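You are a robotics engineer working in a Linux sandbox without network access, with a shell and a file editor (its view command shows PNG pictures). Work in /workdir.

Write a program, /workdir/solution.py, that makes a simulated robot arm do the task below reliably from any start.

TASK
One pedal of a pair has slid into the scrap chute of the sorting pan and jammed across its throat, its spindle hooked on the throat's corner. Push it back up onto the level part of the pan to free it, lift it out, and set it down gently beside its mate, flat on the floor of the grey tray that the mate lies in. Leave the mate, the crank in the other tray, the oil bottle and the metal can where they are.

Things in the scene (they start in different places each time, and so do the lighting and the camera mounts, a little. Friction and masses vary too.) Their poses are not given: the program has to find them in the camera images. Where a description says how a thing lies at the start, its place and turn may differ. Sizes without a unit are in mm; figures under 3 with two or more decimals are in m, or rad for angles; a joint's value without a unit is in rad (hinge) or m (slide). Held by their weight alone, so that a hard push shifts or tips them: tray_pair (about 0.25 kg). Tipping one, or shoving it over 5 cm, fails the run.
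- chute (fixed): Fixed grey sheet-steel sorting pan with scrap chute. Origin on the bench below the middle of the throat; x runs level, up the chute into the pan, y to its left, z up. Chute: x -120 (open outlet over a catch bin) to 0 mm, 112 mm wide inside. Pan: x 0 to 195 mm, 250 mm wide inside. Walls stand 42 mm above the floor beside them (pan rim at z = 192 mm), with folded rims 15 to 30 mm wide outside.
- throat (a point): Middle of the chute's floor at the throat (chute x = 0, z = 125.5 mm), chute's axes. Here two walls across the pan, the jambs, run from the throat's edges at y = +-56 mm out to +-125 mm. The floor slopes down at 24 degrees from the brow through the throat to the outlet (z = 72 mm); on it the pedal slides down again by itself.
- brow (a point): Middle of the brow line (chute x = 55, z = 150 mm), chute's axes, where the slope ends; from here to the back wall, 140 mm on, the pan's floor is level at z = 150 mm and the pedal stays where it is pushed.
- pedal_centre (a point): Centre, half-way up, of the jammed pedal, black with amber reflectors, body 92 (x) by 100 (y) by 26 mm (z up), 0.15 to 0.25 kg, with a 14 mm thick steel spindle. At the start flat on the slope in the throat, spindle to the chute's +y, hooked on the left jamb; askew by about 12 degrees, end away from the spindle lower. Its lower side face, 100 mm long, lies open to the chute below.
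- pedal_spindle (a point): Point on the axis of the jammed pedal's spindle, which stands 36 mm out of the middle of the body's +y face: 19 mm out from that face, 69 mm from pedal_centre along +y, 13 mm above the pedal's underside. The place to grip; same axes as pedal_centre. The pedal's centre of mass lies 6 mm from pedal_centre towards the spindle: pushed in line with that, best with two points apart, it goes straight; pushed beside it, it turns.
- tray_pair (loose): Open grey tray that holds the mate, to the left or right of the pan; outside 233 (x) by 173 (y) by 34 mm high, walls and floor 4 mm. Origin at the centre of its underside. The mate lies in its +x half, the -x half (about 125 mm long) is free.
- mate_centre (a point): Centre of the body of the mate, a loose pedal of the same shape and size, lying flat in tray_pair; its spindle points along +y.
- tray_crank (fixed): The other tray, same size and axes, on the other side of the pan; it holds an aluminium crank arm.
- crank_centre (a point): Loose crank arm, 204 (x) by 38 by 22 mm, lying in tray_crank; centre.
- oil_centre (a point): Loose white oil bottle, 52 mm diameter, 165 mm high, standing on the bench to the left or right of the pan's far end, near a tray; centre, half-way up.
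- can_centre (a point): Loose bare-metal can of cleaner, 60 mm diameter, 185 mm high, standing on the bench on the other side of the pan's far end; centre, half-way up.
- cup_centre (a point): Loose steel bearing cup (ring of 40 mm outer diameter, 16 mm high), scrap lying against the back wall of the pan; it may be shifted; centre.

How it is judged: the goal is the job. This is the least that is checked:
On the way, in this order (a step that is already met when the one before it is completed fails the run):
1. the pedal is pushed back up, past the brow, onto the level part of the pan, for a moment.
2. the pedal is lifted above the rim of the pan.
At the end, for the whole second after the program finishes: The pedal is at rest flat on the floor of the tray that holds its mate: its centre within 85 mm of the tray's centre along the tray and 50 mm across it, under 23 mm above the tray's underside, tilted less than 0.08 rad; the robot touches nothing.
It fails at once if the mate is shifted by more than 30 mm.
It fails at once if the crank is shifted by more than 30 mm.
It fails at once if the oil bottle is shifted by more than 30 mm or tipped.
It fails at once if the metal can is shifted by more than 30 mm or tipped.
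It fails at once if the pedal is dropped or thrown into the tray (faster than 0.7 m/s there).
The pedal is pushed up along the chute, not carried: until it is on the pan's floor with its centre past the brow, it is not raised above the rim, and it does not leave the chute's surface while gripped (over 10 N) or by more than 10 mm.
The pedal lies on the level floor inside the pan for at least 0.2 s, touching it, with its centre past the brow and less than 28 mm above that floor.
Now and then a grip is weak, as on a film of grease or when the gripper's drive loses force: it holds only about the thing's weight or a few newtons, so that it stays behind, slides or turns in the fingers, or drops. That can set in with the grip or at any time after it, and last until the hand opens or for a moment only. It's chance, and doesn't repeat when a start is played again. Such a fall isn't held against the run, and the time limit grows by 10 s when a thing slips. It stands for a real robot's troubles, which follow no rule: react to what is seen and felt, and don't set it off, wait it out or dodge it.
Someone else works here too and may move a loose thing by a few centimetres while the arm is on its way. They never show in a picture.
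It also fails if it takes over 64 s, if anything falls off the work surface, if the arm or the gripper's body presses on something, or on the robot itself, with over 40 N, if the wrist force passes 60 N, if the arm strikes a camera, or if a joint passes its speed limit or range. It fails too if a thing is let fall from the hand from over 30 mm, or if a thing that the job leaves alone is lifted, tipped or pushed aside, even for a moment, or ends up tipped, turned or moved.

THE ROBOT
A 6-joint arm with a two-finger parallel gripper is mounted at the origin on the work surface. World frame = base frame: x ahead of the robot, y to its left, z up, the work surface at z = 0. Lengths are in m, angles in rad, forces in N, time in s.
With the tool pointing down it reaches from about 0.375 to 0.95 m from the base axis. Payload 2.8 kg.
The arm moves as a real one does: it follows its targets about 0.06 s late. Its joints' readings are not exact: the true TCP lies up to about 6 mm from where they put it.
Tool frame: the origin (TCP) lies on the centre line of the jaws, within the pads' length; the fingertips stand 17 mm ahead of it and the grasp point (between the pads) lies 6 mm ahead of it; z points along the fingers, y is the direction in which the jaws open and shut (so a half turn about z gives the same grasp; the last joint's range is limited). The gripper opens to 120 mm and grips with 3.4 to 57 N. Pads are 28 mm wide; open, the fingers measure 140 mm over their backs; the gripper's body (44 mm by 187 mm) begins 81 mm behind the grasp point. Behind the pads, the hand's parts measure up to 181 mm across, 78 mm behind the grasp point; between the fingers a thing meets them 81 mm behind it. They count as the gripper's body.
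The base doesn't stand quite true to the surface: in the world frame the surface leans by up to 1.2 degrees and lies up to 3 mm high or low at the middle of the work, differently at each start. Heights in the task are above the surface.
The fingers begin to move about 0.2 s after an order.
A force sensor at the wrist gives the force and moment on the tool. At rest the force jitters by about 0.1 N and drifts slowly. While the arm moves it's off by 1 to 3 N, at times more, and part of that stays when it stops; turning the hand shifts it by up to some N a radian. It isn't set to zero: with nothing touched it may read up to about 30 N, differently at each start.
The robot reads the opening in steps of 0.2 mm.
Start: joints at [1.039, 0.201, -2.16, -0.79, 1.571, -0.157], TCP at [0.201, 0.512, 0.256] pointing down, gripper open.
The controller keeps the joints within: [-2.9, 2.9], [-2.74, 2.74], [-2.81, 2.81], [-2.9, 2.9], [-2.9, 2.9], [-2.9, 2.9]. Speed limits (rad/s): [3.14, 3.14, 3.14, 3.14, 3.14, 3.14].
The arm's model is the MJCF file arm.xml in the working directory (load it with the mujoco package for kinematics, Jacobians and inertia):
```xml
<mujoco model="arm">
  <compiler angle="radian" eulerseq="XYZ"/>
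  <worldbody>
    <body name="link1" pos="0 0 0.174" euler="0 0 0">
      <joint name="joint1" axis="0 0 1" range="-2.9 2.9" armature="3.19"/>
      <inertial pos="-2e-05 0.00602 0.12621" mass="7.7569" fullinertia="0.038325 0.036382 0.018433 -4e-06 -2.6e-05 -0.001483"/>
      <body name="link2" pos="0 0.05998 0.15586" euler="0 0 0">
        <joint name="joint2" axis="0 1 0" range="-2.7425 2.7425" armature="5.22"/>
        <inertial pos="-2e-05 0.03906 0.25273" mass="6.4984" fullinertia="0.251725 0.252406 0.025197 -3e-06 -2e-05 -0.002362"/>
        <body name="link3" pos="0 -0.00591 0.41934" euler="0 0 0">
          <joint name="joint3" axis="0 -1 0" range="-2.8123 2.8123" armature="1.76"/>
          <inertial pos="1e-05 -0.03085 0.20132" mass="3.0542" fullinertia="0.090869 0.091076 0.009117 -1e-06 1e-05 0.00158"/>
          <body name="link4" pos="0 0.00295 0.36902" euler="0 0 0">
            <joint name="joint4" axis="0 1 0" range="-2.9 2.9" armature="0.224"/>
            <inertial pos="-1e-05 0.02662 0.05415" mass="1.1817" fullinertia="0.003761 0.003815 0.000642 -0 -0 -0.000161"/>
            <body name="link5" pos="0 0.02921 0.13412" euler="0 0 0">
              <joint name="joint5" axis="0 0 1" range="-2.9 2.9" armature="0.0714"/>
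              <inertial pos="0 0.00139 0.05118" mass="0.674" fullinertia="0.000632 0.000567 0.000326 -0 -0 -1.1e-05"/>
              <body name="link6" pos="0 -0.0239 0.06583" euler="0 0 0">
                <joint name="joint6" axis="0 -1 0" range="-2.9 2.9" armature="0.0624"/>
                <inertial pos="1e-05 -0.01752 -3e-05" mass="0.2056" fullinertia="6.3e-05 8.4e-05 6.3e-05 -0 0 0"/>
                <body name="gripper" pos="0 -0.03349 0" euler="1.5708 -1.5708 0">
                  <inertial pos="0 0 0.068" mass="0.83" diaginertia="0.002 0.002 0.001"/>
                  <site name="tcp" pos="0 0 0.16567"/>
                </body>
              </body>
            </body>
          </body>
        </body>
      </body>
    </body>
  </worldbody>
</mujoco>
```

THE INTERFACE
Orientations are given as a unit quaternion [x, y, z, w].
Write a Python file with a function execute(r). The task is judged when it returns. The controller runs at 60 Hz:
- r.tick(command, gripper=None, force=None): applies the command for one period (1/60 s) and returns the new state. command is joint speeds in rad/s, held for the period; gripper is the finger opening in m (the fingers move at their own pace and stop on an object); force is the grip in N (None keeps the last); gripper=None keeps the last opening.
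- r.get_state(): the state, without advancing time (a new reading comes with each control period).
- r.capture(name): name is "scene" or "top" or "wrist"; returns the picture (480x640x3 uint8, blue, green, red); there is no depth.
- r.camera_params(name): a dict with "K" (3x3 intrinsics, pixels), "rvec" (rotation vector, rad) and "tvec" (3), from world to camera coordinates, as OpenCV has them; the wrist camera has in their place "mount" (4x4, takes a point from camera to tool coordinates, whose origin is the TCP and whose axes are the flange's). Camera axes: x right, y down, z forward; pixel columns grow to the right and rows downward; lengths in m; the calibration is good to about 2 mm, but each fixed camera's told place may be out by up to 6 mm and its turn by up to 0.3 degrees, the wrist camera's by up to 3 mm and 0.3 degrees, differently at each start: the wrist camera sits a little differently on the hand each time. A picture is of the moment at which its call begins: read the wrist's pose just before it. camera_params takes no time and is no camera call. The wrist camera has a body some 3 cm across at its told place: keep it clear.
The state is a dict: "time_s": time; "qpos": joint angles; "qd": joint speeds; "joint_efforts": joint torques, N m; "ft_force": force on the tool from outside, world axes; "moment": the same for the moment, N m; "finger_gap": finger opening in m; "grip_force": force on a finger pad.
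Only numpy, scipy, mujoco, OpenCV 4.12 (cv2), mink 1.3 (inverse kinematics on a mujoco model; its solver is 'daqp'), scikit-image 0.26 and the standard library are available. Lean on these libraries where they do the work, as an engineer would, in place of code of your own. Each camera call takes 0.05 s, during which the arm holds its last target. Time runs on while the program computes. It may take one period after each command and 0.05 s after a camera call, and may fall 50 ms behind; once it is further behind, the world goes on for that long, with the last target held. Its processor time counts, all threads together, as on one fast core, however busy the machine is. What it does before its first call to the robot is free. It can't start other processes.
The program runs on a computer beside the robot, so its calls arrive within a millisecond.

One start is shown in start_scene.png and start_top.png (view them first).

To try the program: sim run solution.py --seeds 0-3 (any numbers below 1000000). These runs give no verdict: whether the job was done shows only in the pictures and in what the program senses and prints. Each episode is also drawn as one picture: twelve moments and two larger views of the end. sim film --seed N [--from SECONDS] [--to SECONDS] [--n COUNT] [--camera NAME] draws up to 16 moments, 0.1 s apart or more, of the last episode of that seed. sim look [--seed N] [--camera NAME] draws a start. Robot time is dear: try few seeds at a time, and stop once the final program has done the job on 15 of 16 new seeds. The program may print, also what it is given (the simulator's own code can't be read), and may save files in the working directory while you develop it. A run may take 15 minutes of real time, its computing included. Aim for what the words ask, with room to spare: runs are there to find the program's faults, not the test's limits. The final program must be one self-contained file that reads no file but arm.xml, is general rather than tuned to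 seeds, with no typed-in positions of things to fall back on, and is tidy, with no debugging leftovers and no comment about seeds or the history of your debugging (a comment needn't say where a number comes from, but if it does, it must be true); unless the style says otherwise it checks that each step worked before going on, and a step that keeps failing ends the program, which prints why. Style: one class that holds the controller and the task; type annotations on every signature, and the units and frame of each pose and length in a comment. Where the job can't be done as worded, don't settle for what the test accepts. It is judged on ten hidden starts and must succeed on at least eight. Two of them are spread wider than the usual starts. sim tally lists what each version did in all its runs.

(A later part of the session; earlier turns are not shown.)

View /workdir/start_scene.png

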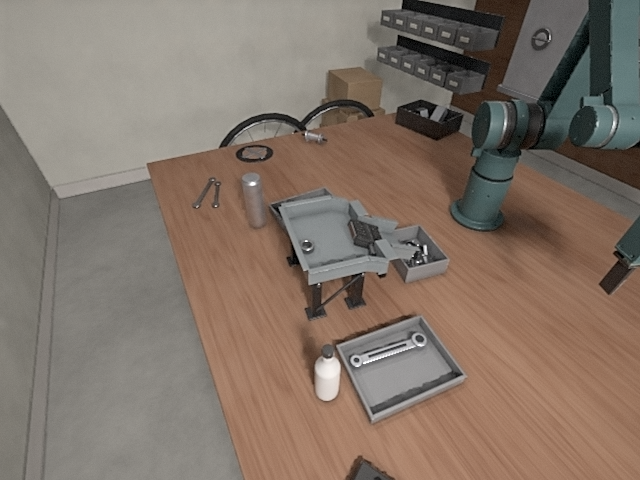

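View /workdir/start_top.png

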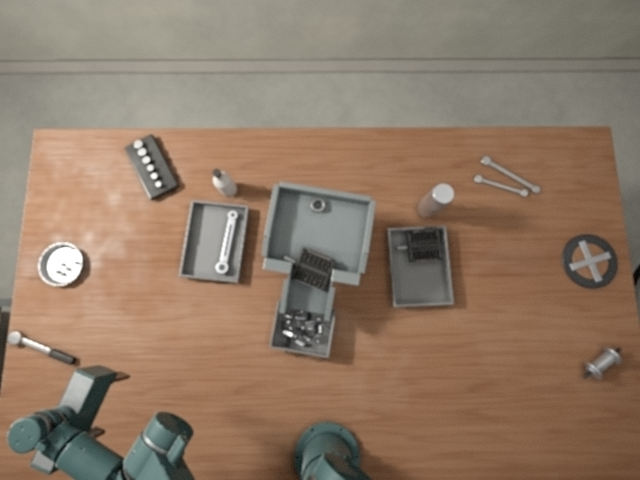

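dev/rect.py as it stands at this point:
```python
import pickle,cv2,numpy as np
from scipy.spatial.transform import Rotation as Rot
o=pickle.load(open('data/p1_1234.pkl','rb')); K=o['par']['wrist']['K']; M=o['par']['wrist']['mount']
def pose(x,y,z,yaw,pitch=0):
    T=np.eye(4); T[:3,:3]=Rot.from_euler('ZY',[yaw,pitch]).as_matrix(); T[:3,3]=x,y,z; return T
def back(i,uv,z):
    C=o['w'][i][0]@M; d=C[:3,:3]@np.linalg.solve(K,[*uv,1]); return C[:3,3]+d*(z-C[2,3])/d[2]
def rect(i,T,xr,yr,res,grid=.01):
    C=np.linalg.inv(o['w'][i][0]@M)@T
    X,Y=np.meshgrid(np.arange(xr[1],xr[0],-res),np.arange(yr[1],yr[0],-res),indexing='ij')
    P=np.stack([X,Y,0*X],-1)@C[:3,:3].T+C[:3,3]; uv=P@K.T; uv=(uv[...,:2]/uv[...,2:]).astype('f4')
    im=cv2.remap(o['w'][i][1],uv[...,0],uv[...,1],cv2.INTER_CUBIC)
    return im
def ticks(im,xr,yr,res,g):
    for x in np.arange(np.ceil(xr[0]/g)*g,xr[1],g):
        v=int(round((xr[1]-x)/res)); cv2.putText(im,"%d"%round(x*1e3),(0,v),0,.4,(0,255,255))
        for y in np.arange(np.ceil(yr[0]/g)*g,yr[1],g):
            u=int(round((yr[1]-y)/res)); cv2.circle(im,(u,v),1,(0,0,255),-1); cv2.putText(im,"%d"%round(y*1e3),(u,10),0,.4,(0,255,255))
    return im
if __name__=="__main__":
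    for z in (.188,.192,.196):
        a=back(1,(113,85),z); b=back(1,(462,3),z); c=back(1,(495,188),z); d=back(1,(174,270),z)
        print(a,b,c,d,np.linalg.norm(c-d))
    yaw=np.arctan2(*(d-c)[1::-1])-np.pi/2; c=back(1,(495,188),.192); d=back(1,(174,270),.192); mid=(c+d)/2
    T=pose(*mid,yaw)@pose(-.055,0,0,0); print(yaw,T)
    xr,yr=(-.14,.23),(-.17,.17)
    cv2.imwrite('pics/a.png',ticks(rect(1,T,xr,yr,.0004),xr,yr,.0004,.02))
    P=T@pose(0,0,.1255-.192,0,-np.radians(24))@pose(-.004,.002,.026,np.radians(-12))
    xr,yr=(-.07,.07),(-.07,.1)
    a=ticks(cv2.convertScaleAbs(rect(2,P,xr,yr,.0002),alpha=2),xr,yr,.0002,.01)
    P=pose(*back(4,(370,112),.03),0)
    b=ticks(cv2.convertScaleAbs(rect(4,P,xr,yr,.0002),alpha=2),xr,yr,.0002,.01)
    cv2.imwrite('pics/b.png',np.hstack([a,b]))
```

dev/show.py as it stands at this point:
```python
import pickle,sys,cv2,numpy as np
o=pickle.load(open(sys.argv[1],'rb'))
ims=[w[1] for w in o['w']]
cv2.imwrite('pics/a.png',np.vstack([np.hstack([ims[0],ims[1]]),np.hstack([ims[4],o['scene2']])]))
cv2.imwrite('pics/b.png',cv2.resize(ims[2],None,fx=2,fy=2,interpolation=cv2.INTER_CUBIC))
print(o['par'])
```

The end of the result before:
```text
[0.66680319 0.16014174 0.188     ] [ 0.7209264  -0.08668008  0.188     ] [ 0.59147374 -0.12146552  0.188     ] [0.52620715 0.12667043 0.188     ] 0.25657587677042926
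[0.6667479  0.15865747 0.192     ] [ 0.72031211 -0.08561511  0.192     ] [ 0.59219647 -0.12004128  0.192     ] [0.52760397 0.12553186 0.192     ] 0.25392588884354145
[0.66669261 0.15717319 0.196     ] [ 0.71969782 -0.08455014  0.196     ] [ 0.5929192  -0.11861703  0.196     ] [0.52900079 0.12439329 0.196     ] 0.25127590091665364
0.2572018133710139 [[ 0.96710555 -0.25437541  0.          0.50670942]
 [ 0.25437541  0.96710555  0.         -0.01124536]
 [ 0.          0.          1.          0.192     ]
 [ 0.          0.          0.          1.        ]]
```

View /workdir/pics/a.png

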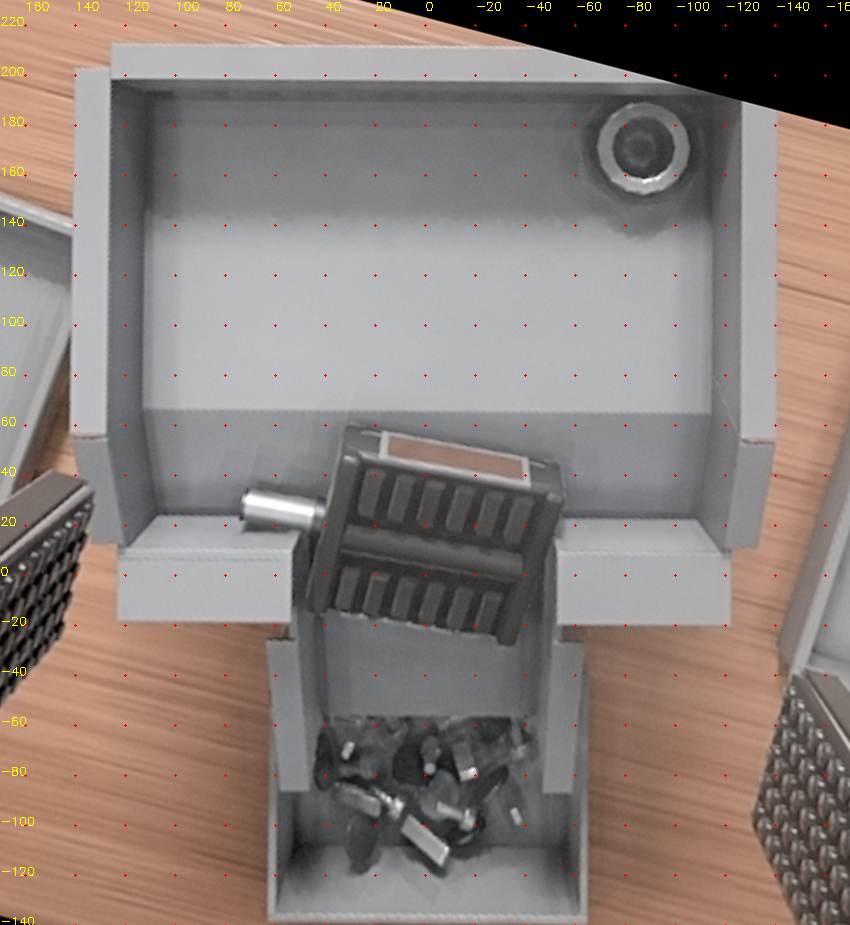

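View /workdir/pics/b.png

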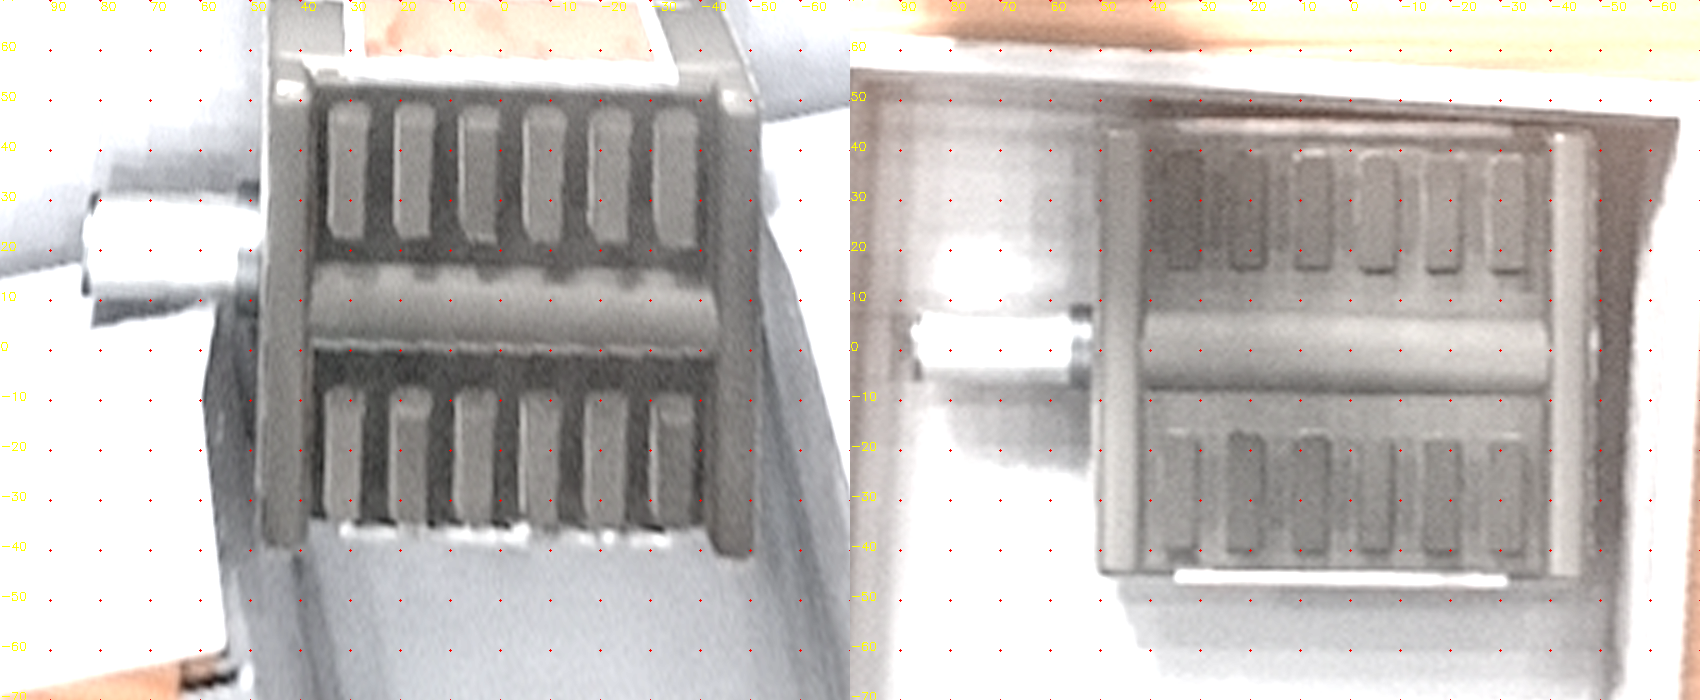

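```bash
cd /workdir; cat > dev/vision.py <<'E'
from __future__ import annotations

import itertools
from typing import Any, Callable, Sequence

import cv2
import mink
import mujoco
import numpy as np
from scipy.optimize import minimize
from scipy.spatial.transform import Rotation

cv2.setNumThreads(1)

# Lengths are in m and angles in rad unless a comment says otherwise.
Pose = np.ndarray  # 4x4, takes points from a thing's frame to the frame named beside it
Shape = dict[str, Any]  # what a thing looks like, see make_shape
View = dict[str, Any]  # a picture made ready for fitting shapes, see make_view

# Chute frame: origin on the bench below the throat, x level into the pan, z up.
SLOPE = np.radians(24.0)
THROAT_Z = 0.1255
BROW_X = 0.055
FLOOR_Z = 0.150
RIM_Z = 0.192
PAN_LENGTH = 0.195
PAN_HALF_WIDTH = 0.125

# Pedal frame: origin at the body's centre, y along the spindle, z up.
PEDAL_HALF = np.array([0.046, 0.050, 0.013])
SPINDLE_WIDTH = 0.014
SPINDLE_END_Y = 0.086
GRIP_Y = 0.070
MASS_CENTRE_Y = 0.006

# Tray frame: origin at the centre of the underside, x towards the mate, z up.
TRAY_SIZE = np.array([0.233, 0.173, 0.034])
TRAY_WALL = 0.004


def pose(x: float = 0.0, y: float = 0.0, z: float = 0.0,
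         yaw: float = 0.0, pitch: float = 0.0, roll: float = 0.0) -> Pose:
    """A shift (m) and turns about z, the new y and the new x (rad)."""
    return poses(np.array([[x, y, z, yaw, pitch, roll]]))[0]


def poses(rows: np.ndarray) -> np.ndarray:
    """One pose for each row of (x, y, z, yaw, pitch, roll), in m and rad."""
    out = np.tile(np.eye(4), (len(rows), 1, 1))
    out[:, :3, :3] = Rotation.from_euler("ZYX", rows[:, 3:]).as_matrix()
    out[:, :3, 3] = rows[:, :3]
    return out


def yaw_of(frame: Pose) -> float:
    """Heading (rad) of a pose's x axis in the frame it is given in."""
    return float(np.arctan2(frame[1, 0], frame[0, 0]))


def tilt_of(frame: Pose) -> float:
    """Angle (rad) between a pose's z axis and that of the frame it is given in."""
    return float(np.arccos(np.clip(frame[2, 2], -1.0, 1.0)))


def seen_from(frame: Pose, thing: Pose) -> Pose:
    """The pose of a thing in another frame; both are given in the same frame."""
    return np.linalg.solve(frame, thing)


def floor_height(x: float) -> float:
    """Height (m) of the chute's or pan's floor at x (m), in the chute frame."""
    return min(FLOOR_Z, THROAT_Z + x * np.tan(SLOPE))


def make_shape(lines: list[tuple], spots: list[tuple], tone: str, spacing: float) -> Shape:
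    """Sample a thing's looks. All lengths here are in mm, in the thing's frame.

    A line is (start, end, side): an edge that shows when the camera lies towards `side`.
    A spot is (x, y, z, sign): a place where the picture has (+1) or lacks (-1) the `tone`.
    """
    points, tangents, sides = [], [], []
    for start, end, side in lines:
        span = np.subtract(end, start, dtype=float)
        count = max(2, round(np.linalg.norm(span) / spacing))
        points += [start + span * (i + 0.5) / count for i in range(count)]
        tangents += [span / np.linalg.norm(span)] * count
        sides += [side] * count
    table = np.array(spots, dtype=float)
    signs = table[:, 3]
    weights = np.where(signs > 0, 1 / np.sum(signs > 0), -1 / np.sum(signs < 0))
    points = np.array(points)
    probes = np.vstack([points, points + tangents, table[:, :3]]) / 1000
    return {"probes": np.c_[probes, np.ones(len(probes))].T.astype(np.float32),
            "sides": np.array(sides, dtype=float), "weights": weights, "tone": tone}


def pan_shape() -> Shape:
    """Rims, jambs and brow of the pan (mm, chute frame), grey against the wooden bench."""
    up = (0, 0, 1)
    lines = [((x, -125, z), (x, 125, z), up) for x, z in ((210, 192), (195, 192), (55, 150))]
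    spots = [(x, y, 192, 1) for x in (70, 135, 195) for y in (-125, -60, 0, 60, 125)]
    spots += [(230, y, 192, -1) for y in (-110, -55, 0, 55, 110)]
    for s in (-1, 1):
        for y in (125 * s, 140 * s):
            lines += [((55, y, 192), (195, y, 192), up), ((0, y, 167.5), (55, y, 192), up)]
        lines += [((x, 56 * s, 167.5), (x, 125 * s, 167.5), up) for x in (0, -30)]
        lines += [((-120, y, 114), (-35, y, 152), up) for y in (56 * s, 71 * s)]
        spots += [(-15, 110 * s, 167, 1), (-60, 55 * s, 141, 1), (-110, 55 * s, 118, 1)]
        spots += [(x, 160 * s, 192, -1) for x in (70, 130, 190)]
        spots += [(x, y * s, 150, -1) for x in (-55, -100) for y in (95, 125)]
    return make_shape(lines, spots, "grey", 10)


def tray_shape() -> Shape:
    """Rim of a tray (mm, tray frame), grey against the wooden bench."""
    x, y, z = 1000 * TRAY_SIZE * (0.5, 0.5, 1)
    lines, spots = [], []
    for s in (-1, 1):
        for inset in (0, 1000 * TRAY_WALL):
            lines += [((-x, s * (y - inset), z), (x, s * (y - inset), z), (0, 0, 1)),
                      ((s * (x - inset), -y, z), (s * (x - inset), y, z), (0, 0, 1))]
        for share in np.linspace(-0.85, 0.85, 6):
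            for out, sign in ((-10, 1), (18, -1)):
                spots += [(share * x, s * (y + out), z, sign), (s * (x + out), share * y, z, sign)]
    return make_shape(lines, spots, "grey", 10)


def pedal_shape() -> Shape:
    """End plates, tube, ribs and spindle of a pedal (mm, pedal frame), dark on any ground."""
    up = (0, 0, 1)
    lines = [((-6, 86, 0), (6, 86, 0), up)]
    spots = [(x, y, 13, 1) for x in (-36, -18, 0, 18, 36) for y in (-43, -22, 0, 22, 43)]
    spots += [(0, y, 5, -1) for y in (62, 66, 70, 74, 78, 82)]
    for s in (-1, 1):
        lines += [((-46, s * y, 13), (46, s * y, 13), up) for y in (41, 50)]
        lines += [((-46, s * 50, -13), (46, s * 50, -13), (0, s, 0)),
                  ((s * 46, -50, -13), (s * 46, 50, -13), (s, 0, 0)),
                  ((s * 45, -50, 12), (s * 45, 50, 12), up),
                  ((s * 8, -41, 9), (s * 8, 41, 9), up),
                  ((s * 7, 56, 0), (s * 7, 86, 0), up)]
        for rib, half in itertools.product(np.linspace(-33, 33, 6), (-3.7, 3.7)):
            lines.append(((s * 16, rib + half, 12), (s * 40, rib + half, 12), up))
        spots += [(s * 58, y, 0, -1) for y in (-36, -12, 12, 36)]
        spots += [(s * x, y, 0, -1) for x in (20, 38) for y in (-62, 62)]
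    return make_shape(lines, spots, "dark", 6)


def make_view(image: np.ndarray, lens: np.ndarray, camera: Pose, hidden: np.ndarray | None = None) -> View:
    """Edge and tone maps of a picture. `camera` is in the world; `hidden` marks pixels to ignore."""
    smooth = cv2.GaussianBlur(image.astype(np.float32), (0, 0), 0.7) + 8
    light = np.log(smooth.mean(axis=2))
    warmth = np.log(smooth[..., 2] / smooth[..., 0])
    # Edges are vectors at twice their angle, so it makes no difference which side is brighter.
    edge = sum((cv2.Sobel(c, -1, 1, 0, scale=1 / 8) + 1j * cv2.Sobel(c, -1, 0, 1, scale=1 / 8)) ** 2
               for c in (light, warmth))
    strength = np.sqrt(np.abs(edge)) + 1e-6
    edge = edge / (strength * (strength + 0.04))
    grey = np.clip((0.25 - warmth) / 0.12, -1, 1)
    dark = np.clip((np.percentile(light, 70) - 0.5 - light) / 0.3, -1, 1)
    maps = np.dstack([edge.real, edge.imag, grey, dark]).astype(np.float32)
    if hidden is not None:
        maps[hidden] = 0
    return {"maps": maps, "lens": lens, "camera": camera,
            "projection": lens @ np.linalg.inv(camera)[:3]}


def match(view: View, maps: np.ndarray, shape: Shape, guesses: np.ndarray) -> np.ndarray:
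    """How well a shape explains the maps at each world pose: rows of (edge score, tone score)."""
    count = len(shape["sides"])
    pixels = (view["projection"] @ guesses).astype(np.float32) @ shape["probes"]
    u, v = pixels[:, 0] / pixels[:, 2], pixels[:, 1] / pixels[:, 2]
    found = cv2.remap(maps, u, v, cv2.INTER_LINEAR)
    du, dv = u[:, count:2 * count] - u[:, :count], v[:, count:2 * count] - v[:, :count]
    along = (found[:, :count, 0] * (dv * dv - du * du) - 2 * found[:, :count, 1] * du * dv) / (du * du + dv * dv + 1e-9)
    eye = np.einsum("nji,nj->ni", guesses[:, :3, :3], view["camera"][:3, 3] - guesses[:, :3, 3])
    shown = eye @ shape["sides"].T > np.sum(shape["sides"] * shape["probes"][:3, :count].T, axis=1)
    tone = found[:, 2 * count:, 2 if shape["tone"] == "grey" else 3]
    return np.c_[np.mean(along * shown, axis=1), tone @ shape["weights"] / 2]


def fit(view: View, shape: Shape, around: Pose, reach: Sequence[float], step: float,
        slack: Sequence[float] = (0.0, 0.0, 0.0)) -> tuple[Pose, np.ndarray]:
    """Find a shape near the world pose `around`; return its world pose and its two scores.

    A grid with `step` (m) covers `reach` = (x m, y m, yaw rad) either way, in the frame of `around`.
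    The best places are refined; `slack` = (z m, pitch rad, roll rad) is how far those may be out.
    """
    radius = float(np.linalg.norm(shape["probes"][:2], axis=0).mean())
    per_metre = view["lens"][0, 0] / np.linalg.norm(view["camera"][:3, 3] - around[:3, 3])
    steps = np.array([step, step, step, step / radius, step / radius, step / radius])
    blurs = (max(1.5, 0.5 * step * per_metre), max(1.0, 0.2 * step * per_metre), 0.6)
    coarse, medium, fine = (cv2.GaussianBlur(view["maps"], (0, 0), blur) for blur in blurs)
    axes = [s * np.arange(-np.ceil(r / s), np.ceil(r / s) + 1) for r, s in zip(reach, steps[[0, 1, 3]])]
    grid = np.zeros((np.prod([len(a) for a in axes]), 6))
    grid[:, [0, 1, 3]] = np.stack(np.meshgrid(*axes), axis=-1).reshape(-1, 3)
    scores = np.concatenate([match(view, coarse, shape, around @ poses(part)) @ (1.0, 0.5)
                             for part in np.array_split(grid, 1 + len(grid) // 500)])
    spread = np.array([np.inf, np.inf, slack[0], np.inf, slack[1], slack[2]])

    def refine(start: np.ndarray, maps: np.ndarray, free: np.ndarray, size: float) -> tuple[float, np.ndarray]:
        """Climb from `start` (x, y, z, yaw, pitch, roll; m and rad, frame of `around`)."""
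        basis = np.diag(steps)[free]

        def cost(shift: np.ndarray) -> float:
            row = start + shift @ basis
            score = match(view, maps, shape, around @ poses(row[None]))[0] @ (1.0, 0.2)
            return 0.002 * np.sum((row[free] / spread[free]) ** 2) - score

        simplex = size * np.vstack([np.zeros(len(free)), np.eye(len(free))])
        result = minimize(cost, simplex[0], method="Nelder-Mead",
                          options={"initial_simplex": simplex, "xatol": size / 15, "fatol": 1e-3})
        return result.fun, start + result.x @ basis

    planar, loose = np.array([0, 1, 3]), np.flatnonzero(spread)
    tried = []
    while len(tried) < 5 and np.isfinite(scores.max()):
        start = grid[np.argmax(scores)]
        scores[np.all(np.abs(grid - start) < 1.5 * steps, axis=1)] = -np.inf
        tried.append(refine(start, medium, planar, 0.5))
    best = min(tried, key=lambda item: item[0])[1]
    for maps, size in ((medium, 0.5), (fine, 0.25), (fine, 0.15)):
        best = refine(best, maps, loose, size)[1]
    found = around @ pose(*best)
    return found, match(view, fine, shape, found[None])[0]
E
cat > dev/util.py <<'E'
import cv2,numpy as np
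def draw(im,view,shape,T,col=(0,255,0),sc=1):
    n=len(shape['sides']); p=view['projection']@T@shape['probes']; uv=(p[:2]/p[2]).T
    for u in uv[:n]: cv2.circle(im,(int(round((u[0]+.5)*sc-.5)),int(round((u[1]+.5)*sc-.5))),1 if sc>1 else 0,col,-1)
def fmt(T):
    from scipy.spatial.transform import Rotation
    return "%s %s"%(np.round(T[:3,3]*1e3,1),np.round(Rotation.from_matrix(T[:3,:3]).as_euler('ZYX',degrees=True),1))
E
cat > dev/t1.py <<'E'
import sys,time,pickle; sys.path.insert(0,'dev')
from vision import *; from util import *
o=pickle.load(open('data/p1_1234.pkl','rb')); P=o['par']
E=np.eye(4); E[:3,:3]=Rotation.from_rotvec(P['top']['rvec']).as_matrix(); E[:3,3]=P['top']['tvec']
PAN,TRAY,PED=pan_shape(),tray_shape(),pedal_shape()
def F(v,im,sh,*a):
    t=time.process_time(); T,s=fit(v,sh,*a); print(fmt(T),s.round(2),round(time.process_time()-t,2)); draw(im,v,sh,T,sc=2); return T
big=lambda i:cv2.resize(i,None,fx=2,fy=2,interpolation=cv2.INTER_CUBIC)
v=make_view(o['top'],P['top']['K'],np.linalg.inv(E)); print(v['camera']); a=big(o['top'])
pan=F(v,a,PAN,pose(.55,0),(.2,.25,.8),.015)
tl=F(v,a,TRAY,pose(.58,.35),(.2,.18,1.57),.015)
tr=F(v,a,TRAY,pose(.58,-.35),(.2,.18,1.57),.015)
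ims=[a]
for i in (1,2,3):
    v=make_view(o['w'][i][1],P['wrist']['K'],o['w'][i][0]@P['wrist']['mount']); b=big(o['w'][i][1])
    p=F(v,b,PAN,pan,(.02,.02,.05),.005,(.01,.02,.02))
    q=F(v,b,PED,p@pose(0,0,THROAT_Z,0,-SLOPE)@pose(0,0,.013),(.04,.03,.4),.005); print('  ',fmt(seen_from(p,q)))
    q=F(v,b,PED,q,(0,0,0),.005,(.02,.3,.3)); print('  ',fmt(seen_from(p,q)))
    ims.append(b)
v=make_view(o['w'][4][1],P['wrist']['K'],o['w'][4][0]@P['wrist']['mount']); b=big(o['w'][4][1])
t=F(v,b,TRAY,tr,(.04,.04,.2),.006,(.01,.02,.02))
q=F(v,b,PED,t@pose(.05,0,.017),(.04,.04,.3),.005);print('  ',fmt(seen_from(t,q)))
cv2.imwrite('pics/a.png',np.vstack([np.hstack([a[250:,200:1100],ims[1][:710,150:1050]]),np.hstack([ims[2][250:,200:1100],b[:710,200:1100]])]))
E
python dev/t1.py
```

View /workdir/pics/a.png

```text
[[-4.17848908e-02 -9.81976399e-01  1.84326816e-01  4.11614436e-01]
 [-9.99099013e-01  4.24382138e-02 -4.01020220e-04  8.11302922e-03]
 [-7.42870844e-03 -1.84177497e-01 -9.82864927e-01  1.25996229e+00]
 [ 0.00000000e+00  0.00000000e+00  0.00000000e+00  1.00000000e+00]]
[502.4   0.    0. ] [14.3  0.   0. ] [0.65 1.  ] 0.29
[462.  305.9   0. ] [-5.8  0.   0. ] [0.7 1. ] 0.15
[ 546.3 -321.5    0. ] [-3.1  0.   0. ] [0.67 1.  ] 0.14
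[506.  -10.3   5.5] [14.2  0.8 -0.1] [0.56 0.76] 0.06
[505.4 -13.  143.8] [  0.3 -22.6   5.3] [0.41 0.75] 0.06
   [ -3.3  -2.6 138.3] [-13.9 -23.4   5.6]
[501.3 -13.5 133.9] [  0.5 -22.1   4.3] [0.46 0.73] 0.04
   [ -7.2  -2.1 128.3] [-13.8 -22.9   4.6]
[496.2 -11.6   1.8] [14.3 -0.8  0.6] [0.31 0.55] 0.07
[507.5 -13.  147.2] [  0.6 -24.    6.2] [0.36 0.66] 0.06
   [ 12.5  -2.7 145.3] [-13.4 -23.4   5.4]
[500.8 -13.4 136.8] [  0.3 -21.4   5.3] [0.44 0.72] 0.04
   [  5.7  -1.6 134.9] [-13.7 -20.8   4.5]
[505.6 -10.    5.8] [14.2  0.9  0.1] [0.56 0.75] 0.05
[505.8 -12.9 144.3] [  0.6 -22.5   5.4] [0.41 0.74] 0.05
   [ -2.8  -2.7 138.5] [-13.7 -23.4   5.5]
[501.1 -13.5 133.6] [  0.5 -22.4   4.1] [0.45 0.72] 0.04
   [ -7.3  -2.1 127.8] [-13.8 -23.3   4.2]
[ 549.4 -331.     5.6] [-3.5  0.6 -0.4] [0.58 0.99] 0.06
[ 612.8 -362.    22.1] [-1.2  0.6 -0.4] [0.28 0.67] 0.05
   [ 65.  -27.2  17. ] [2.4 0.  0. ]
```

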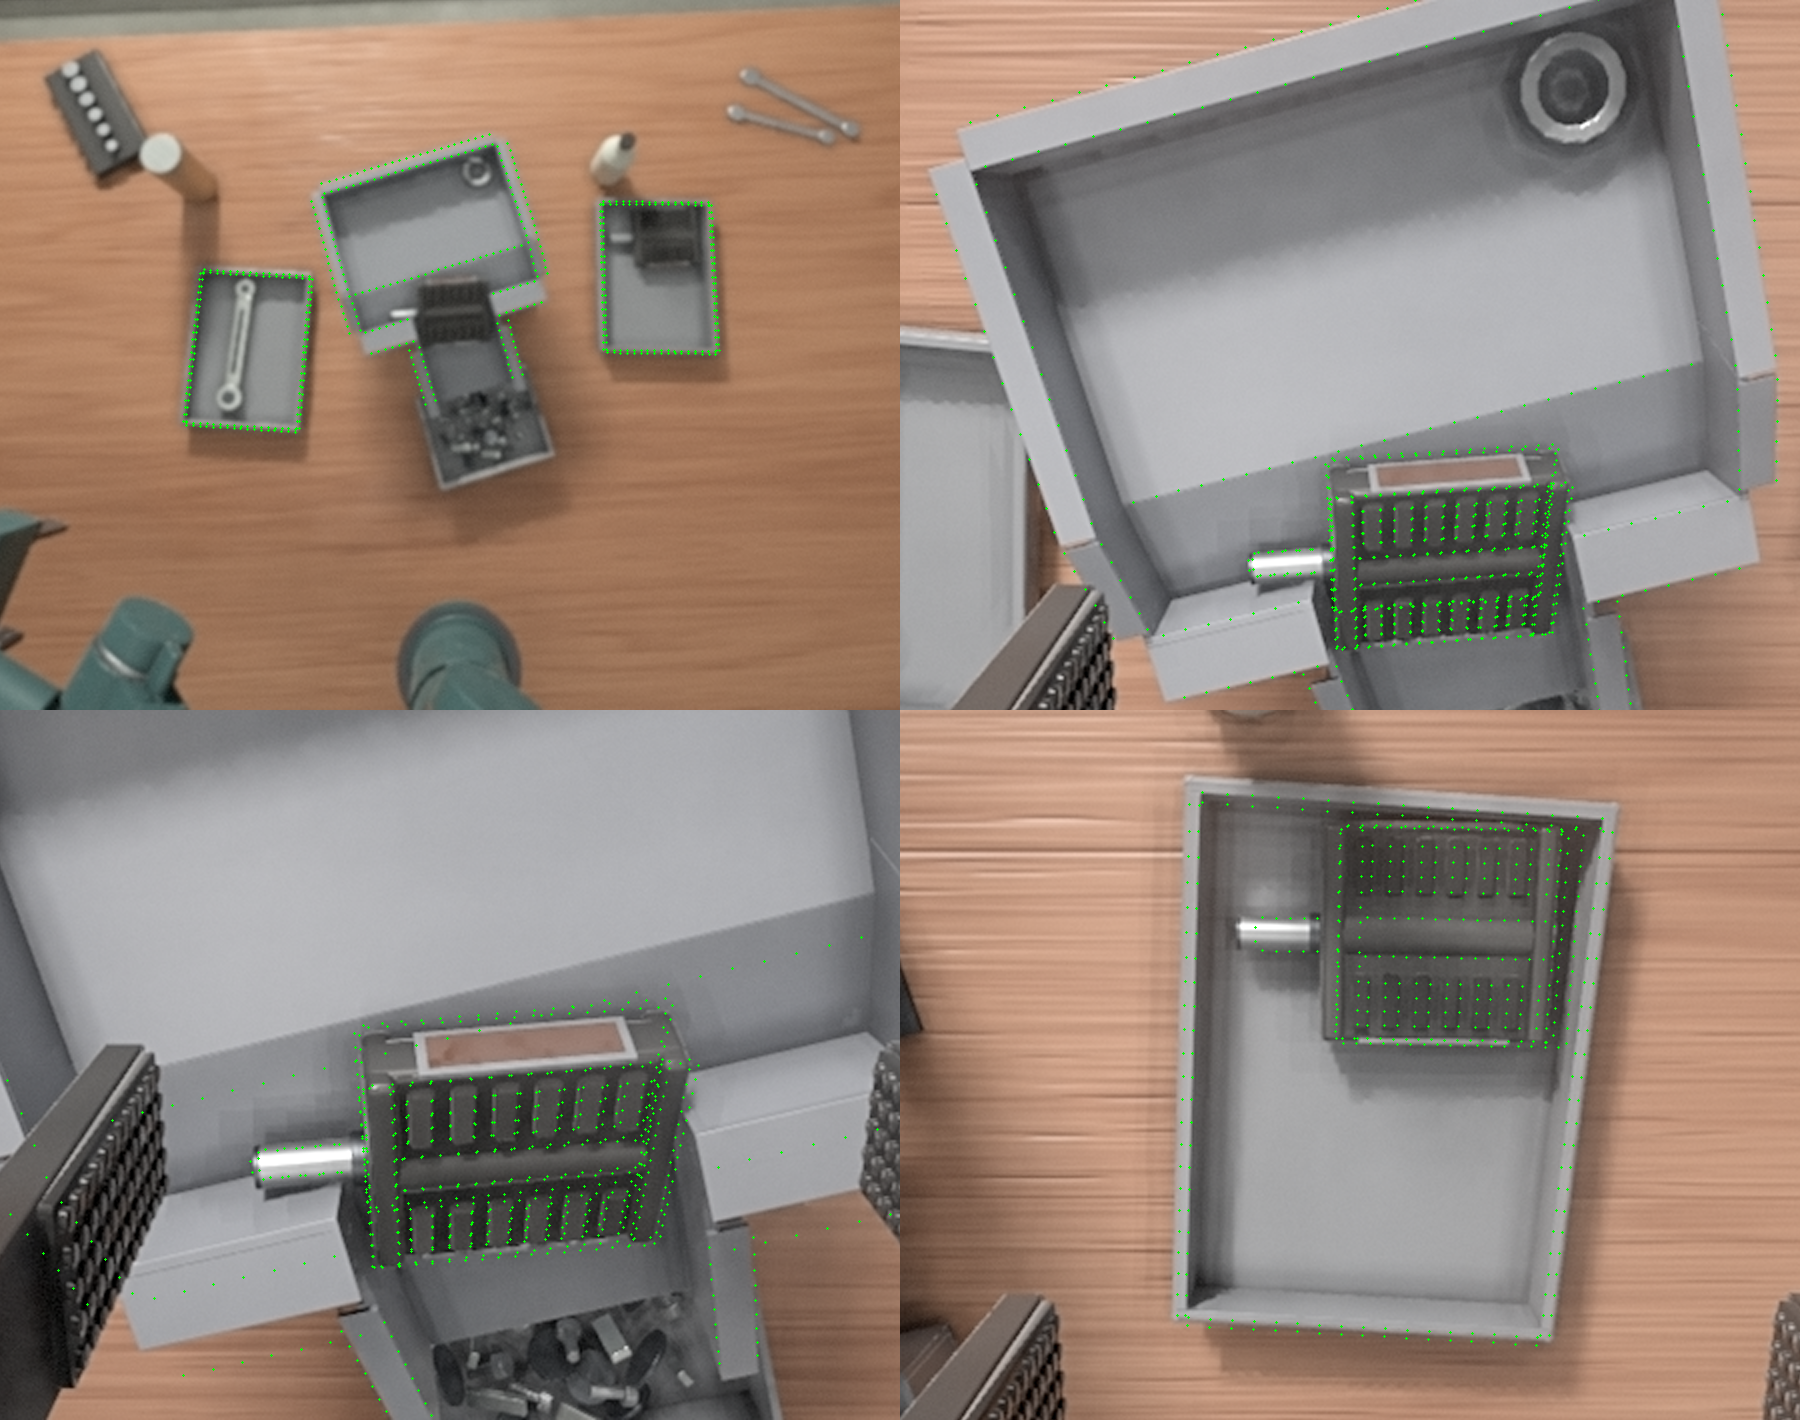

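```bash
cd /workdir; python - <<'E'
s=open('dev/vision.py').read()
s=s.replace("""    best = min(tried, key=lambda item: item[0])[1]
    for maps, size in ((medium, 0.5), (fine, 0.25), (fine, 0.15)):
        best = refine(best, maps, loose, size)[1]
""","""    best = refine(min(tried, key=lambda item: item[0])[1], medium, loose, 0.5)[1]
    # Parallel edges lie close together: try the neighbouring alignments before the last climb.
    shifts = np.linspace(-2, 2, 17) * step
    near = best + np.array([(x, y, 0, 0, 0, 0) for x in shifts for y in shifts])
    best = near[np.argmax(match(view, fine, shape, around @ poses(near)) @ (1.0, 0.3))]
    for size in (0.25, 0.15):
        best = refine(best, fine, loose, size)[1]
""").replace("@ (1.0, 0.2)","@ (1.0, 0.3)")
s=s.replace("((-46, s * y, 13), (46, s * y, 13), up) for y in (41, 50)","((-45, s * y, 12), (45, s * y, 12), up) for y in (40, 49)")
s=s.replace("np.linspace(-33, 33, 6)","np.linspace(-32, 32, 6)").replace("((s * 45, -50, 12), (s * 45, 50, 12), up)","((s * 44.5, -50, 12), (s * 44.5, 50, 12), up)")
s=s.replace("for y in (-43, -22, 0, 22, 43)]","for y in (-46, -22, 0, 22, 46)]").replace("(62, 66, 70, 74, 78, 82)","(58, 63, 68, 73, 78, 83)").replace("[(s * x, y, 0, -1) for x in (20, 38) for y in (-62, 62)]","[(s * x, y, 0, -1) for x in (20, 38) for y in (-60, 60)]")
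s=s.replace("for out, sign in ((-10, 1), (18, -1)):","for out, sign in ((-10, 1), (-2, 1), (3, -1), (18, -1)):")
open('dev/vision.py','w').write(s)
E
python dev/t1.py | tail -12
cat > dev/task.py <<'E'


# Hand frame: origin at the TCP, x towards the wrist camera, y along the jaws' travel, z back up the fingers.
TOOL_IN_HAND = pose(roll=np.pi)
TIP_REACH = 0.017
PAD_HALF_WIDTH = 0.014
PERIOD = 1 / 60
LAG_TICKS = 4
GRIP_IN_PEDAL = pose(0, GRIP_Y, 0.008, -np.pi / 2)
CARRY_Z = RIM_Z + 0.055


class PedalJob:
    def __init__(self, robot: Any) -> None:
        self.pan_shape, self.tray_shape, self.pedal_shape = pan_shape(), tray_shape(), pedal_shape()
        model = mujoco.MjModel.from_xml_path("arm.xml")
        self.plan = mink.Configuration(model)
        self.actual = mink.Configuration(model)
        self.tcp_task = mink.FrameTask("tcp", "site", position_cost=1.0, orientation_cost=0.5)
        self.limits = [mink.ConfigurationLimit(model, min_distance_from_limits=0.03),
                       mink.VelocityLimit(model, {f"joint{i}": 2.7 for i in range(1, 7)})]
        self.robot = robot
        self.state = robot.get_state()
        self.plan.update(self.state["qpos"])
        self.history = [self.plan.q] * LAG_TICKS

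    def tick(self, speeds: np.ndarray | None = None, **gripper: float) -> None:
        speeds = np.zeros(6) if speeds is None else speeds
        trim = np.clip(3.0 * (self.history.pop(0) - self.state["qpos"]), -0.05, 0.05)
        self.plan.integrate_inplace(speeds, PERIOD)
        self.history.append(self.plan.q)
        self.state = self.robot.tick(speeds + trim, **gripper)

    def rest(self, seconds: float) -> np.ndarray:
        forces = []
        for _ in range(round(seconds / PERIOD)):
            self.tick()
            forces.append(self.state["ft_force"])
        return np.mean(forces[-5:], axis=0)

    def hand(self, planned: bool = False) -> Pose:
        self.actual.update(self.plan.q if planned else self.state["qpos"])
        return self.actual.get_transform_frame_to_world("tcp", "site").as_matrix() @ TOOL_IN_HAND

    def move(self, *path: Pose, speed: float = 0.3, limit: float = 20.0, holding: bool = False) -> bool:
        rows = [np.r_[p[:3, 3], Rotation.from_matrix(p[:3, :3]).as_euler("ZYX")] for p in (self.hand(True), *path)]
        rows = np.array(rows)
        bearing = np.arctan2(rows[:, 1], rows[:, 0])
        rows[:, 3] = bearing + (rows[:, 3] - bearing + np.pi) % (2 * np.pi) - np.pi
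        legs = np.diff(rows, axis=0)
        marks = np.r_[0, np.cumsum(np.maximum(np.linalg.norm(legs[:, :3], axis=1) / speed,
                                              np.linalg.norm(legs[:, 3:], axis=1) / 1.1) + 1e-6)]
        ticks = int((marks[-1] + 0.3) / PERIOD)
        zero = self.rest(0.1)
        turned = self.hand()[:3, :3]
        load = np.zeros(3)
        for share in np.linspace(0, 1, ticks + 1)[1:]:
            along = marks[-1] * share ** 2 * (3 - 2 * share)
            target = pose(*(np.interp(along, marks, column) for column in rows.T))
            self.tcp_task.set_target(mink.SE3.from_matrix(target @ TOOL_IN_HAND))
            self.tick(mink.solve_ik(self.plan, [self.tcp_task], PERIOD, "daqp", 1e-6, limits=self.limits))
            load += 0.4 * (self.state["ft_force"] - zero - load)
            turn = Rotation.from_matrix(turned.T @ target[:3, :3]).magnitude()
            if np.linalg.norm(load) > limit + 8 * turn or (holding and not self.has_spindle()):
                print("stopped", self.state["time_s"], load, self.state["finger_gap"])
                return False
        return True

    def has_spindle(self) -> bool:
        return abs(self.state["finger_gap"] - SPINDLE_WIDTH) < 0.004

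    def set_jaws(self, gap: float, force: float = 55.0) -> None:
        self.tick(gripper=gap, force=force)

    def wait_jaws(self) -> None:
        self.rest(0.3)
        for _ in range(15):
            before = self.state["finger_gap"]
            self.rest(0.1)
            if abs(self.state["finger_gap"] - before) < 0.0005:
                return

    def top_view(self) -> View:
        params = self.robot.camera_params("top")
        world = np.eye(4)
        world[:3, :3], world[:3, 3] = Rotation.from_rotvec(np.ravel(params["rvec"])).as_matrix(), params["tvec"]
        return make_view(self.robot.capture("top"), params["K"], np.linalg.inv(world))

    def wrist_view(self, held: Pose | None = None) -> View:
        self.rest(0.25)
        params = self.robot.camera_params("wrist")
        camera = TOOL_IN_HAND @ params["mount"]
        hand, half = self.hand(), self.state["finger_gap"] / 2
        image = self.robot.capture("wrist")
        boxes = [(np.eye(4), (-0.015, s * half, -TIP_REACH), (0.015, s * (half + 0.012), 0.075)) for s in (-1, 1)]
        if held is not None:
            boxes.append((held, -PEDAL_HALF, PEDAL_HALF))
        hidden = np.zeros(image.shape[:2], np.uint8)
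        for frame, low, high in boxes:
            corners = np.array([(*c, 1) for c in itertools.product(*zip(low, high))])
            pixels = corners @ (params["K"] @ seen_from(camera, frame)[:3]).T
            cv2.fillConvexPoly(hidden, cv2.convexHull((pixels[:, :2] / pixels[:, 2:]).astype(np.int32)), 1)
        hidden = cv2.dilate(hidden, np.ones((21, 21), np.uint8)) > 0
        return make_view(image, params["K"], hand @ camera, hidden)

    def survey(self) -> None:
        view = self.top_view()
        self.pan, _ = fit(view, self.pan_shape, pose(0.57, 0), (0.22, 0.25, 0.8), 0.015)
        options = []
        for side in (-1, 1):
            tray, _ = fit(view, self.tray_shape, pose(0.58, self.pan[1, 3] + 0.36 * side), (0.25, 0.18, np.pi / 2), 0.015)
            for turn in (0, np.pi):
                frame = tray @ pose(yaw=turn)
                options.append((fit(view, self.pedal_shape, frame @ pose(0.06, -0.018, 0.017), (0.015, 0.015, 0.1), 0.008)[1] @ (1, 1), frame))
        self.tray = max(options, key=lambda o: o[0])[1]

    def run(self) -> None:
        self.survey()
        self.move(pose(*(self.tray @ [0.02, 0, 0.3, 1])[:3], yaw_of(self.tray)), speed=0.45)
        view = self.wrist_view()
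        self.tray, _ = fit(view, self.tray_shape, self.tray, (0.05, 0.05, 0.25), 0.006, (0.01, 0.02, 0.02))
        mate, _ = fit(view, self.pedal_shape, self.tray @ pose(0.055, -0.018, 0.017), (0.03, 0.03, 0.25), 0.005)
        mate = seen_from(self.tray, mate)
        self.move(self.pan @ pose(0.115, -0.017, 0.44), speed=0.45)
        view = self.wrist_view()
        self.pan, _ = fit(view, self.pan_shape, self.pan @ pose(z=RIM_Z) @ pose(z=-RIM_Z), (0.025, 0.025, 0.06), 0.005, (0.01, 0.02, 0.02))
        pedal, _ = fit(view, self.pedal_shape, self.pan @ pose(z=THROAT_Z, pitch=-SLOPE) @ pose(z=0.013), (0.05, 0.03, 0.4), 0.005)
        local = seen_from(self.pan, pedal)
        y = float(np.clip((local @ [0, MASS_CENTRE_Y, 0, 1])[1], -0.008, 0.008))
        x0 = min((local @ [-0.046, s * 0.05, 0.013, 1])[0] for s in (-1, 1)) - 0.012
        def tip(x: float, up: float = 0.0) -> Pose:
            return self.pan @ pose(x - PAD_HALF_WIDTH, y, min(floor_height(x) + 0.011, FLOOR_Z + 0.008) + TIP_REACH + up)
        self.set_jaws(0.05)
        self.move(tip(x0, 0.07))
        self.move(tip(x0), speed=0.1, limit=8)
        self.move(tip(0.048), tip(0.06), speed=0.06, limit=15)
        self.move(tip(0.05, 0.003), tip(0.05, 0.06), speed=0.15)
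        pedal = self.pan @ pose(0.106, y - MASS_CENTRE_Y, FLOOR_Z + 0.013)
        self.set_jaws(0.05)
        self.move(pedal @ GRIP_IN_PEDAL @ pose(0.01, 0, 0.11))
        view = self.wrist_view()
        pedal, _ = fit(view, self.pedal_shape, pedal, (0.04, 0.04, 0.4), 0.005)
        fit(view, self.pedal_shape, pedal, (0, 0, 0), 0.005, (0.01, 0.2, 0.2))
        self.move(pedal @ GRIP_IN_PEDAL @ pose(z=0.03))
        self.wrist_view()
        touched = not self.move(pedal @ GRIP_IN_PEDAL @ pose(z=-0.010), speed=0.025, limit=4)
        print("touch", touched, seen_from(pedal, self.hand())[:3, 3])
        self.move(self.hand() @ pose(z=0.003))
        self.set_jaws(0.0)
        self.wait_jaws()
        held = np.linalg.inv(GRIP_IN_PEDAL)
        fit(self.wrist_view(), self.pedal_shape, self.hand() @ held, (0.01, 0.01, 0.1), 0.003, (0.01, 0.2, 0.2))
        above = self.hand()
        above[2, 3] = self.pan[2, 3] + CARRY_Z
        self.move(above, speed=0.15, holding=True)
        found, _ = fit(self.wrist_view(), self.pedal_shape, self.hand() @ held, (0.01, 0.01, 0.1), 0.003, (0.01, 0.2, 0.2))
        held = seen_from(self.hand(), found)
        print("held", held.round(4))
        place = pose((mate[0, 3] - 0.046 - 0.1125) / 2, -0.018, 0.017)
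        goal = self.tray @ place @ np.linalg.inv(held)
        goal[2, 3] = above[2, 3]
        self.move(goal, speed=0.25, holding=True)
        view = self.wrist_view(held)
        self.tray, _ = fit(view, self.tray_shape, self.tray, (0.05, 0.05, 0.25), 0.006)
        fit(self.wrist_view(), self.pedal_shape, self.hand() @ held, (0.01, 0.01, 0.1), 0.003, (0.01, 0.2, 0.2))
        self.move(self.tray @ place @ pose(z=0.045) @ np.linalg.inv(held), speed=0.2, holding=True)
        fit(self.wrist_view(held), self.pedal_shape, self.tray @ mate, (0.04, 0.04, 0.2), 0.004)
        self.move(self.tray @ place @ pose(z=0.012) @ np.linalg.inv(held), speed=0.08, limit=6, holding=True)
        touched = not self.move(self.tray @ place @ pose(z=-0.008) @ np.linalg.inv(held), speed=0.02, limit=5)
        print("touch", touched, seen_from(self.tray @ place, self.hand() @ held)[:3, 3])
        self.set_jaws(0.04)
        self.wait_jaws()
        self.move(self.hand() @ pose(z=0.14), speed=0.2)
        found, _ = fit(self.wrist_view(), self.pedal_shape, self.tray @ place, (0.03, 0.03, 0.3), 0.005, (0.01, 0.2, 0.2))
        print("end", seen_from(self.tray, found).round(4))


def execute(r: Any) -> None:
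    PedalJob(r).run()
E
cat > dev/rec.py <<'E'


# ---------------- development recorder (not part of the solution)
import pickle, time
_execute, _fit, _make_view = execute, fit, make_view
LOG = {"views": [], "fits": [], "states": []}
FAULT = None
def make_view(image, lens, camera, hidden=None):
    v = _make_view(image, lens, camera, hidden); v["id"] = len(LOG["views"])
    LOG["views"].append((image, lens, camera, hidden, LOG["states"][-1] if LOG["states"] else None)); return v
def fit(view, shape, around, *a, **k):
    T, s = _fit(view, shape, around, *a, **k)
    name = "pedal" if shape["tone"] == "dark" else ("pan" if shape["probes"][2].max() > 0.1 else "tray")
    LOG["fits"].append((view["id"], name, around, a, k, T, s))
    t = LOG["states"][-1]["time_s"] if LOG["states"] else 0
    if view["id"] and VERBOSE: print("  %.1f v%d %-5s"%(t, view["id"], name), np.round(T[:3,3]*1e3,1), np.round(Rotation.from_matrix(T[:3,:3]).as_euler('ZYX',degrees=True),1), "d", np.round(seen_from(around,T)[:3,3]*1e3,1), np.round(s,2))
    return T, s
VERBOSE = True
class Rec:
    def __init__(s, r): s.r = r; s.t0 = None; s.want = (0.12, 55.); s.done = False
    def __getattr__(s, n): return getattr(s.r, n)
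    def tick(s, c, gripper=None, force=None):
        if gripper is not None: s.want = (gripper, force or s.want[1])
        if FAULT and not s.done and LOG["states"]:
            last = LOG["states"][-1]
            if s.t0 is None and last["grip_force"] > 20: s.t0 = last["time_s"]
            if s.t0 is not None:
                delay, dur, g, f = FAULT; dt = last["time_s"] - s.t0
                if dt > delay + dur or (s.want[0] > 0.02): s.done = True; gripper, force = s.want
                elif dt > delay: gripper, force = g, f
        st = s.r.tick(c, gripper=gripper, force=force); LOG["states"].append(st); return st
def execute(r):
    global FAULT
    np.set_printoptions(precision=4, suppress=True, linewidth=160)
    tag = "%05d" % (int(abs(r.camera_params("top")["rvec"][0]) * 1e7) % 100000)
    if FAULTS: FAULT = FAULTS[int(tag) % len(FAULTS)]
    print("tag", tag, FAULT)
    try: _execute(Rec(r))
    finally: pickle.dump(LOG, open("data/r_%s.pkl" % tag, "wb"))
FAULTS = []
E
cat dev/vision.py dev/task.py dev/rec.py > dev/run.py; sim run dev/run.py --seeds 0-1
```

```text
[509.2 -12.2 148.2] [  0.6 -24.    6.2] [0.41 0.61] 0.06
   [ 14.4  -2.4 146.1] [-13.4 -23.4   5.4]
[504.3 -12.7 143. ] [  0.1 -22.2   5.5] [0.41 0.69] 0.05
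   [  9.4  -1.7 141. ] [-13.9 -21.6   4.7]
[505.7 -10.2   5.7] [14.2  0.9  0. ] [0.56 0.75] 0.06
[505.5 -12.7 144.2] [  0.5 -22.5   5.3] [0.43 0.74] 0.06
   [ -3.   -2.3 138.4] [-13.8 -23.4   5.6]
[505.4 -13.  144.5] [  0.6 -23.2   3.9] [0.45 0.74] 0.04
   [ -3.2  -2.6 138.7] [-13.7 -24.1   4.1]
[ 549.9 -330.9    6.2] [-3.5  0.  -0.6] [0.57 0.75] 0.06
[ 612.8 -360.9   23.4] [-1.2  0.1 -0.6] [0.28 0.66] 0.06
   [ 64.6 -26.3  17. ] [2.3 0.  0. ]
seed 0: ran (26.81 s, 1.34 s of it while the program computed)
  peaks (forces smoothed over 0.04 s; joint_speed as a share of its limit): {'wrist_N': 29.26, 'joint_speed': 0.46}
  printed:
    tag 72737 None
      2.6 v1 tray  [461.1 351.2   3.8] [ 3.6 -0.5  0.3] d [-5.7 -2.8  3.8] [0.56 0.72]
      2.6 v1 pedal [524.2 329.9  21.3] [ 4.8 -0.5  0.3] d [ 6.7 -7.2  0. ] [0.42 0.8 ]
      4.5 v2 pan   [536.1 -70.4   5. ] [-15.5  -0.4   0.1] d [-1.4 -5.9  5. ] [0.51 0.85]
      4.5 v2 pedal [531.1 -71.6 143.1] [-29.6 -23.7   5.9] d [ 1.8 -2.1 -0. ] [0.45 0.51]
      12.9 v3 pedal [640.3 -91.2 168.7] [-15.5  -0.4   0.1] d [ 1.  10.6  0. ] [0.47 0.4 ]
      12.9 v3 pedal [640.7 -91.4 169.1] [-15.7  -4.3  -0. ] d [ 0.4 -0.1  0.4] [0.49 0.4 ]
    stopped 15.7083 [-3.1134 -0.0782  8.3398] 0.04998
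    touch True [0.0012 0.0692 0.004 ]
      16.9 v5 pedal [637.3 -95.8 166.9] [-15.8  -4.2   1. ] d [-0.7 -4.8 -0.6] [0.25 0.46]
      18.1 v6 pedal [638.7 -89.5 244.8] [-16.2  -4.4   2.7] d [-0.6  1.4  0.1] [0.33 0.31]
    held [[ 0.0128 -0.9989  0.0444  0.0686]
     [ 0.9973  0.0095 -0.0733 -0.0006]
     [ 0.0728  0.0452  0.9963 -0.0079]
     [ 0.      0.      0.      1.    ]]
      20.7 v7 tray  [468.6 358.8   4. ] [ 3.6 -0.5  0.3] d [8.  7.1 0. ] [0.27 0.34]
      21.1 v8 pedal [413.6 331.1 245.2] [3.6 0.3 0.4] d [ 0.1  0.1 -0. ] [0.31 0.37]
      22.7 v9 pedal [526.3 331.7  21.3] [ 4.7 -0.5  0.3] d [-5.8 -5.2  0. ] [0.18 0.31]
    stopped 24.2167 [-1.246  -0.3662  5.9803] 0.013056
    touch True [ 0.0012 -0.      0.007 ]
    stopped 25.1333 [ 10.1111   6.226  -17.3021] 0.039984
      25.4 v10 pedal [429.8 328.3  24.8] [ 2.5  0.7 -3.1] d [ 7.9 -9.8  4.4] [0.26 0.57]
    end [[ 0.9996  0.0182  0.0228 -0.0405]
     [-0.0195  0.998   0.0598 -0.0278]
     [-0.0216 -0.0602  0.998   0.0214]
     [ 0.      0.      0.      1.    ]]
seed 1: ran (27.96 s, 1.34 s of it while the program computed)
  peaks (forces smoothed over 0.04 s; joint_speed as a share of its limit): {'wrist_N': 15.91, 'joint_speed': 0.48}
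  printed:
    tag 70864 None
      3.5 v1 tray  [ 548.1 -333.7   -1. ] [-3.3  2.5 -0.4] d [  2.2 -12.6  -1. ] [0.54 0.7 ]
      3.5 v1 pedal [ 612.6 -361.9   13.3] [-0.9  2.5 -0.3] d [10.4 -6.5  0. ] [0.27 0.59]
      5.2 v2 pan   [505.2 -10.8   5.1] [14.3  0.8  0. ] d [ -0.1 -11.2   5.1] [0.6  0.85]
      5.2 v2 pedal [504.5 -12.8 143.4] [  0.4 -22.6   5.5] d [ 2.3 -1.8  0. ] [0.42 0.74]
      13.5 v3 pedal [611.9  20.6 166.5] [14.2  0.8  0. ] d [2.8 6.  0. ] [0.43 0.33]
      13.5 v3 pedal [611.9  20.8 167.1] [14.3  0.9  1.7] d [0.1 0.2 0.6] [0.44 0.34]
    stopped 16.2917 [-2.838   0.0694  5.5282] 0.04998
    touch True [0.0006 0.069  0.0038]
      17.5 v5 pedal [613.6  21.2 166.7] [13.9  1.4  1. ] d [1.5 1.1 0.6] [ 0.31 -0.13]
      18.7 v6 pedal [613.   21.6 245.2] [14.   1.4  0.9] d [1.5 1.1 0.4] [ 0.31 -0.01]
    held [[ 0.0053 -0.9999  0.0153  0.0689]
     [ 0.9999  0.0054  0.0087  0.0015]
     [-0.0088  0.0153  0.9998 -0.0076]
     [ 0.      0.      0.      1.    ]]
      20.9 v7 tray  [ 559.8 -330.3   -1.5] [-3.6  2.5 -0.4] d [11.6  4.1  0. ] [0.25 0.26]
      21.2 v8 pedal [ 501.9 -351.2  247.4] [-3.1  0.1 -1.1] d [ 0.7 -0.5  2.6] [0.33 0.13]
      22.9 v9 pedal [ 619.1 -355.6   13. ] [-0.8  2.5 -0.2] d [-5.2  3.1  0. ] [0.16 0.04]
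    stopped 24.5583 [-1.0875  1.1374  6.0949] 0.013056
    touch True [ 0.0006 -0.0014  0.0038]
      26.5 v10 pedal [ 521.7 -347.2   24.5] [-5.2 -0.9  1.7] d [ 8.4 -1.4  7.3] [0.41 0.24]
    end [[ 0.9978  0.0263 -0.0602 -0.0381]
     [-0.0285  0.9989 -0.0364 -0.0194]
     [ 0.0592  0.0381  0.9975  0.0243]
     [ 0.      0.      0.      1.    ]]
seed 0 drawn, picture: /workdir/pics/film_6_0.png
seed 1 drawn, picture: /workdir/pics/film_6_1.png
2 run
```

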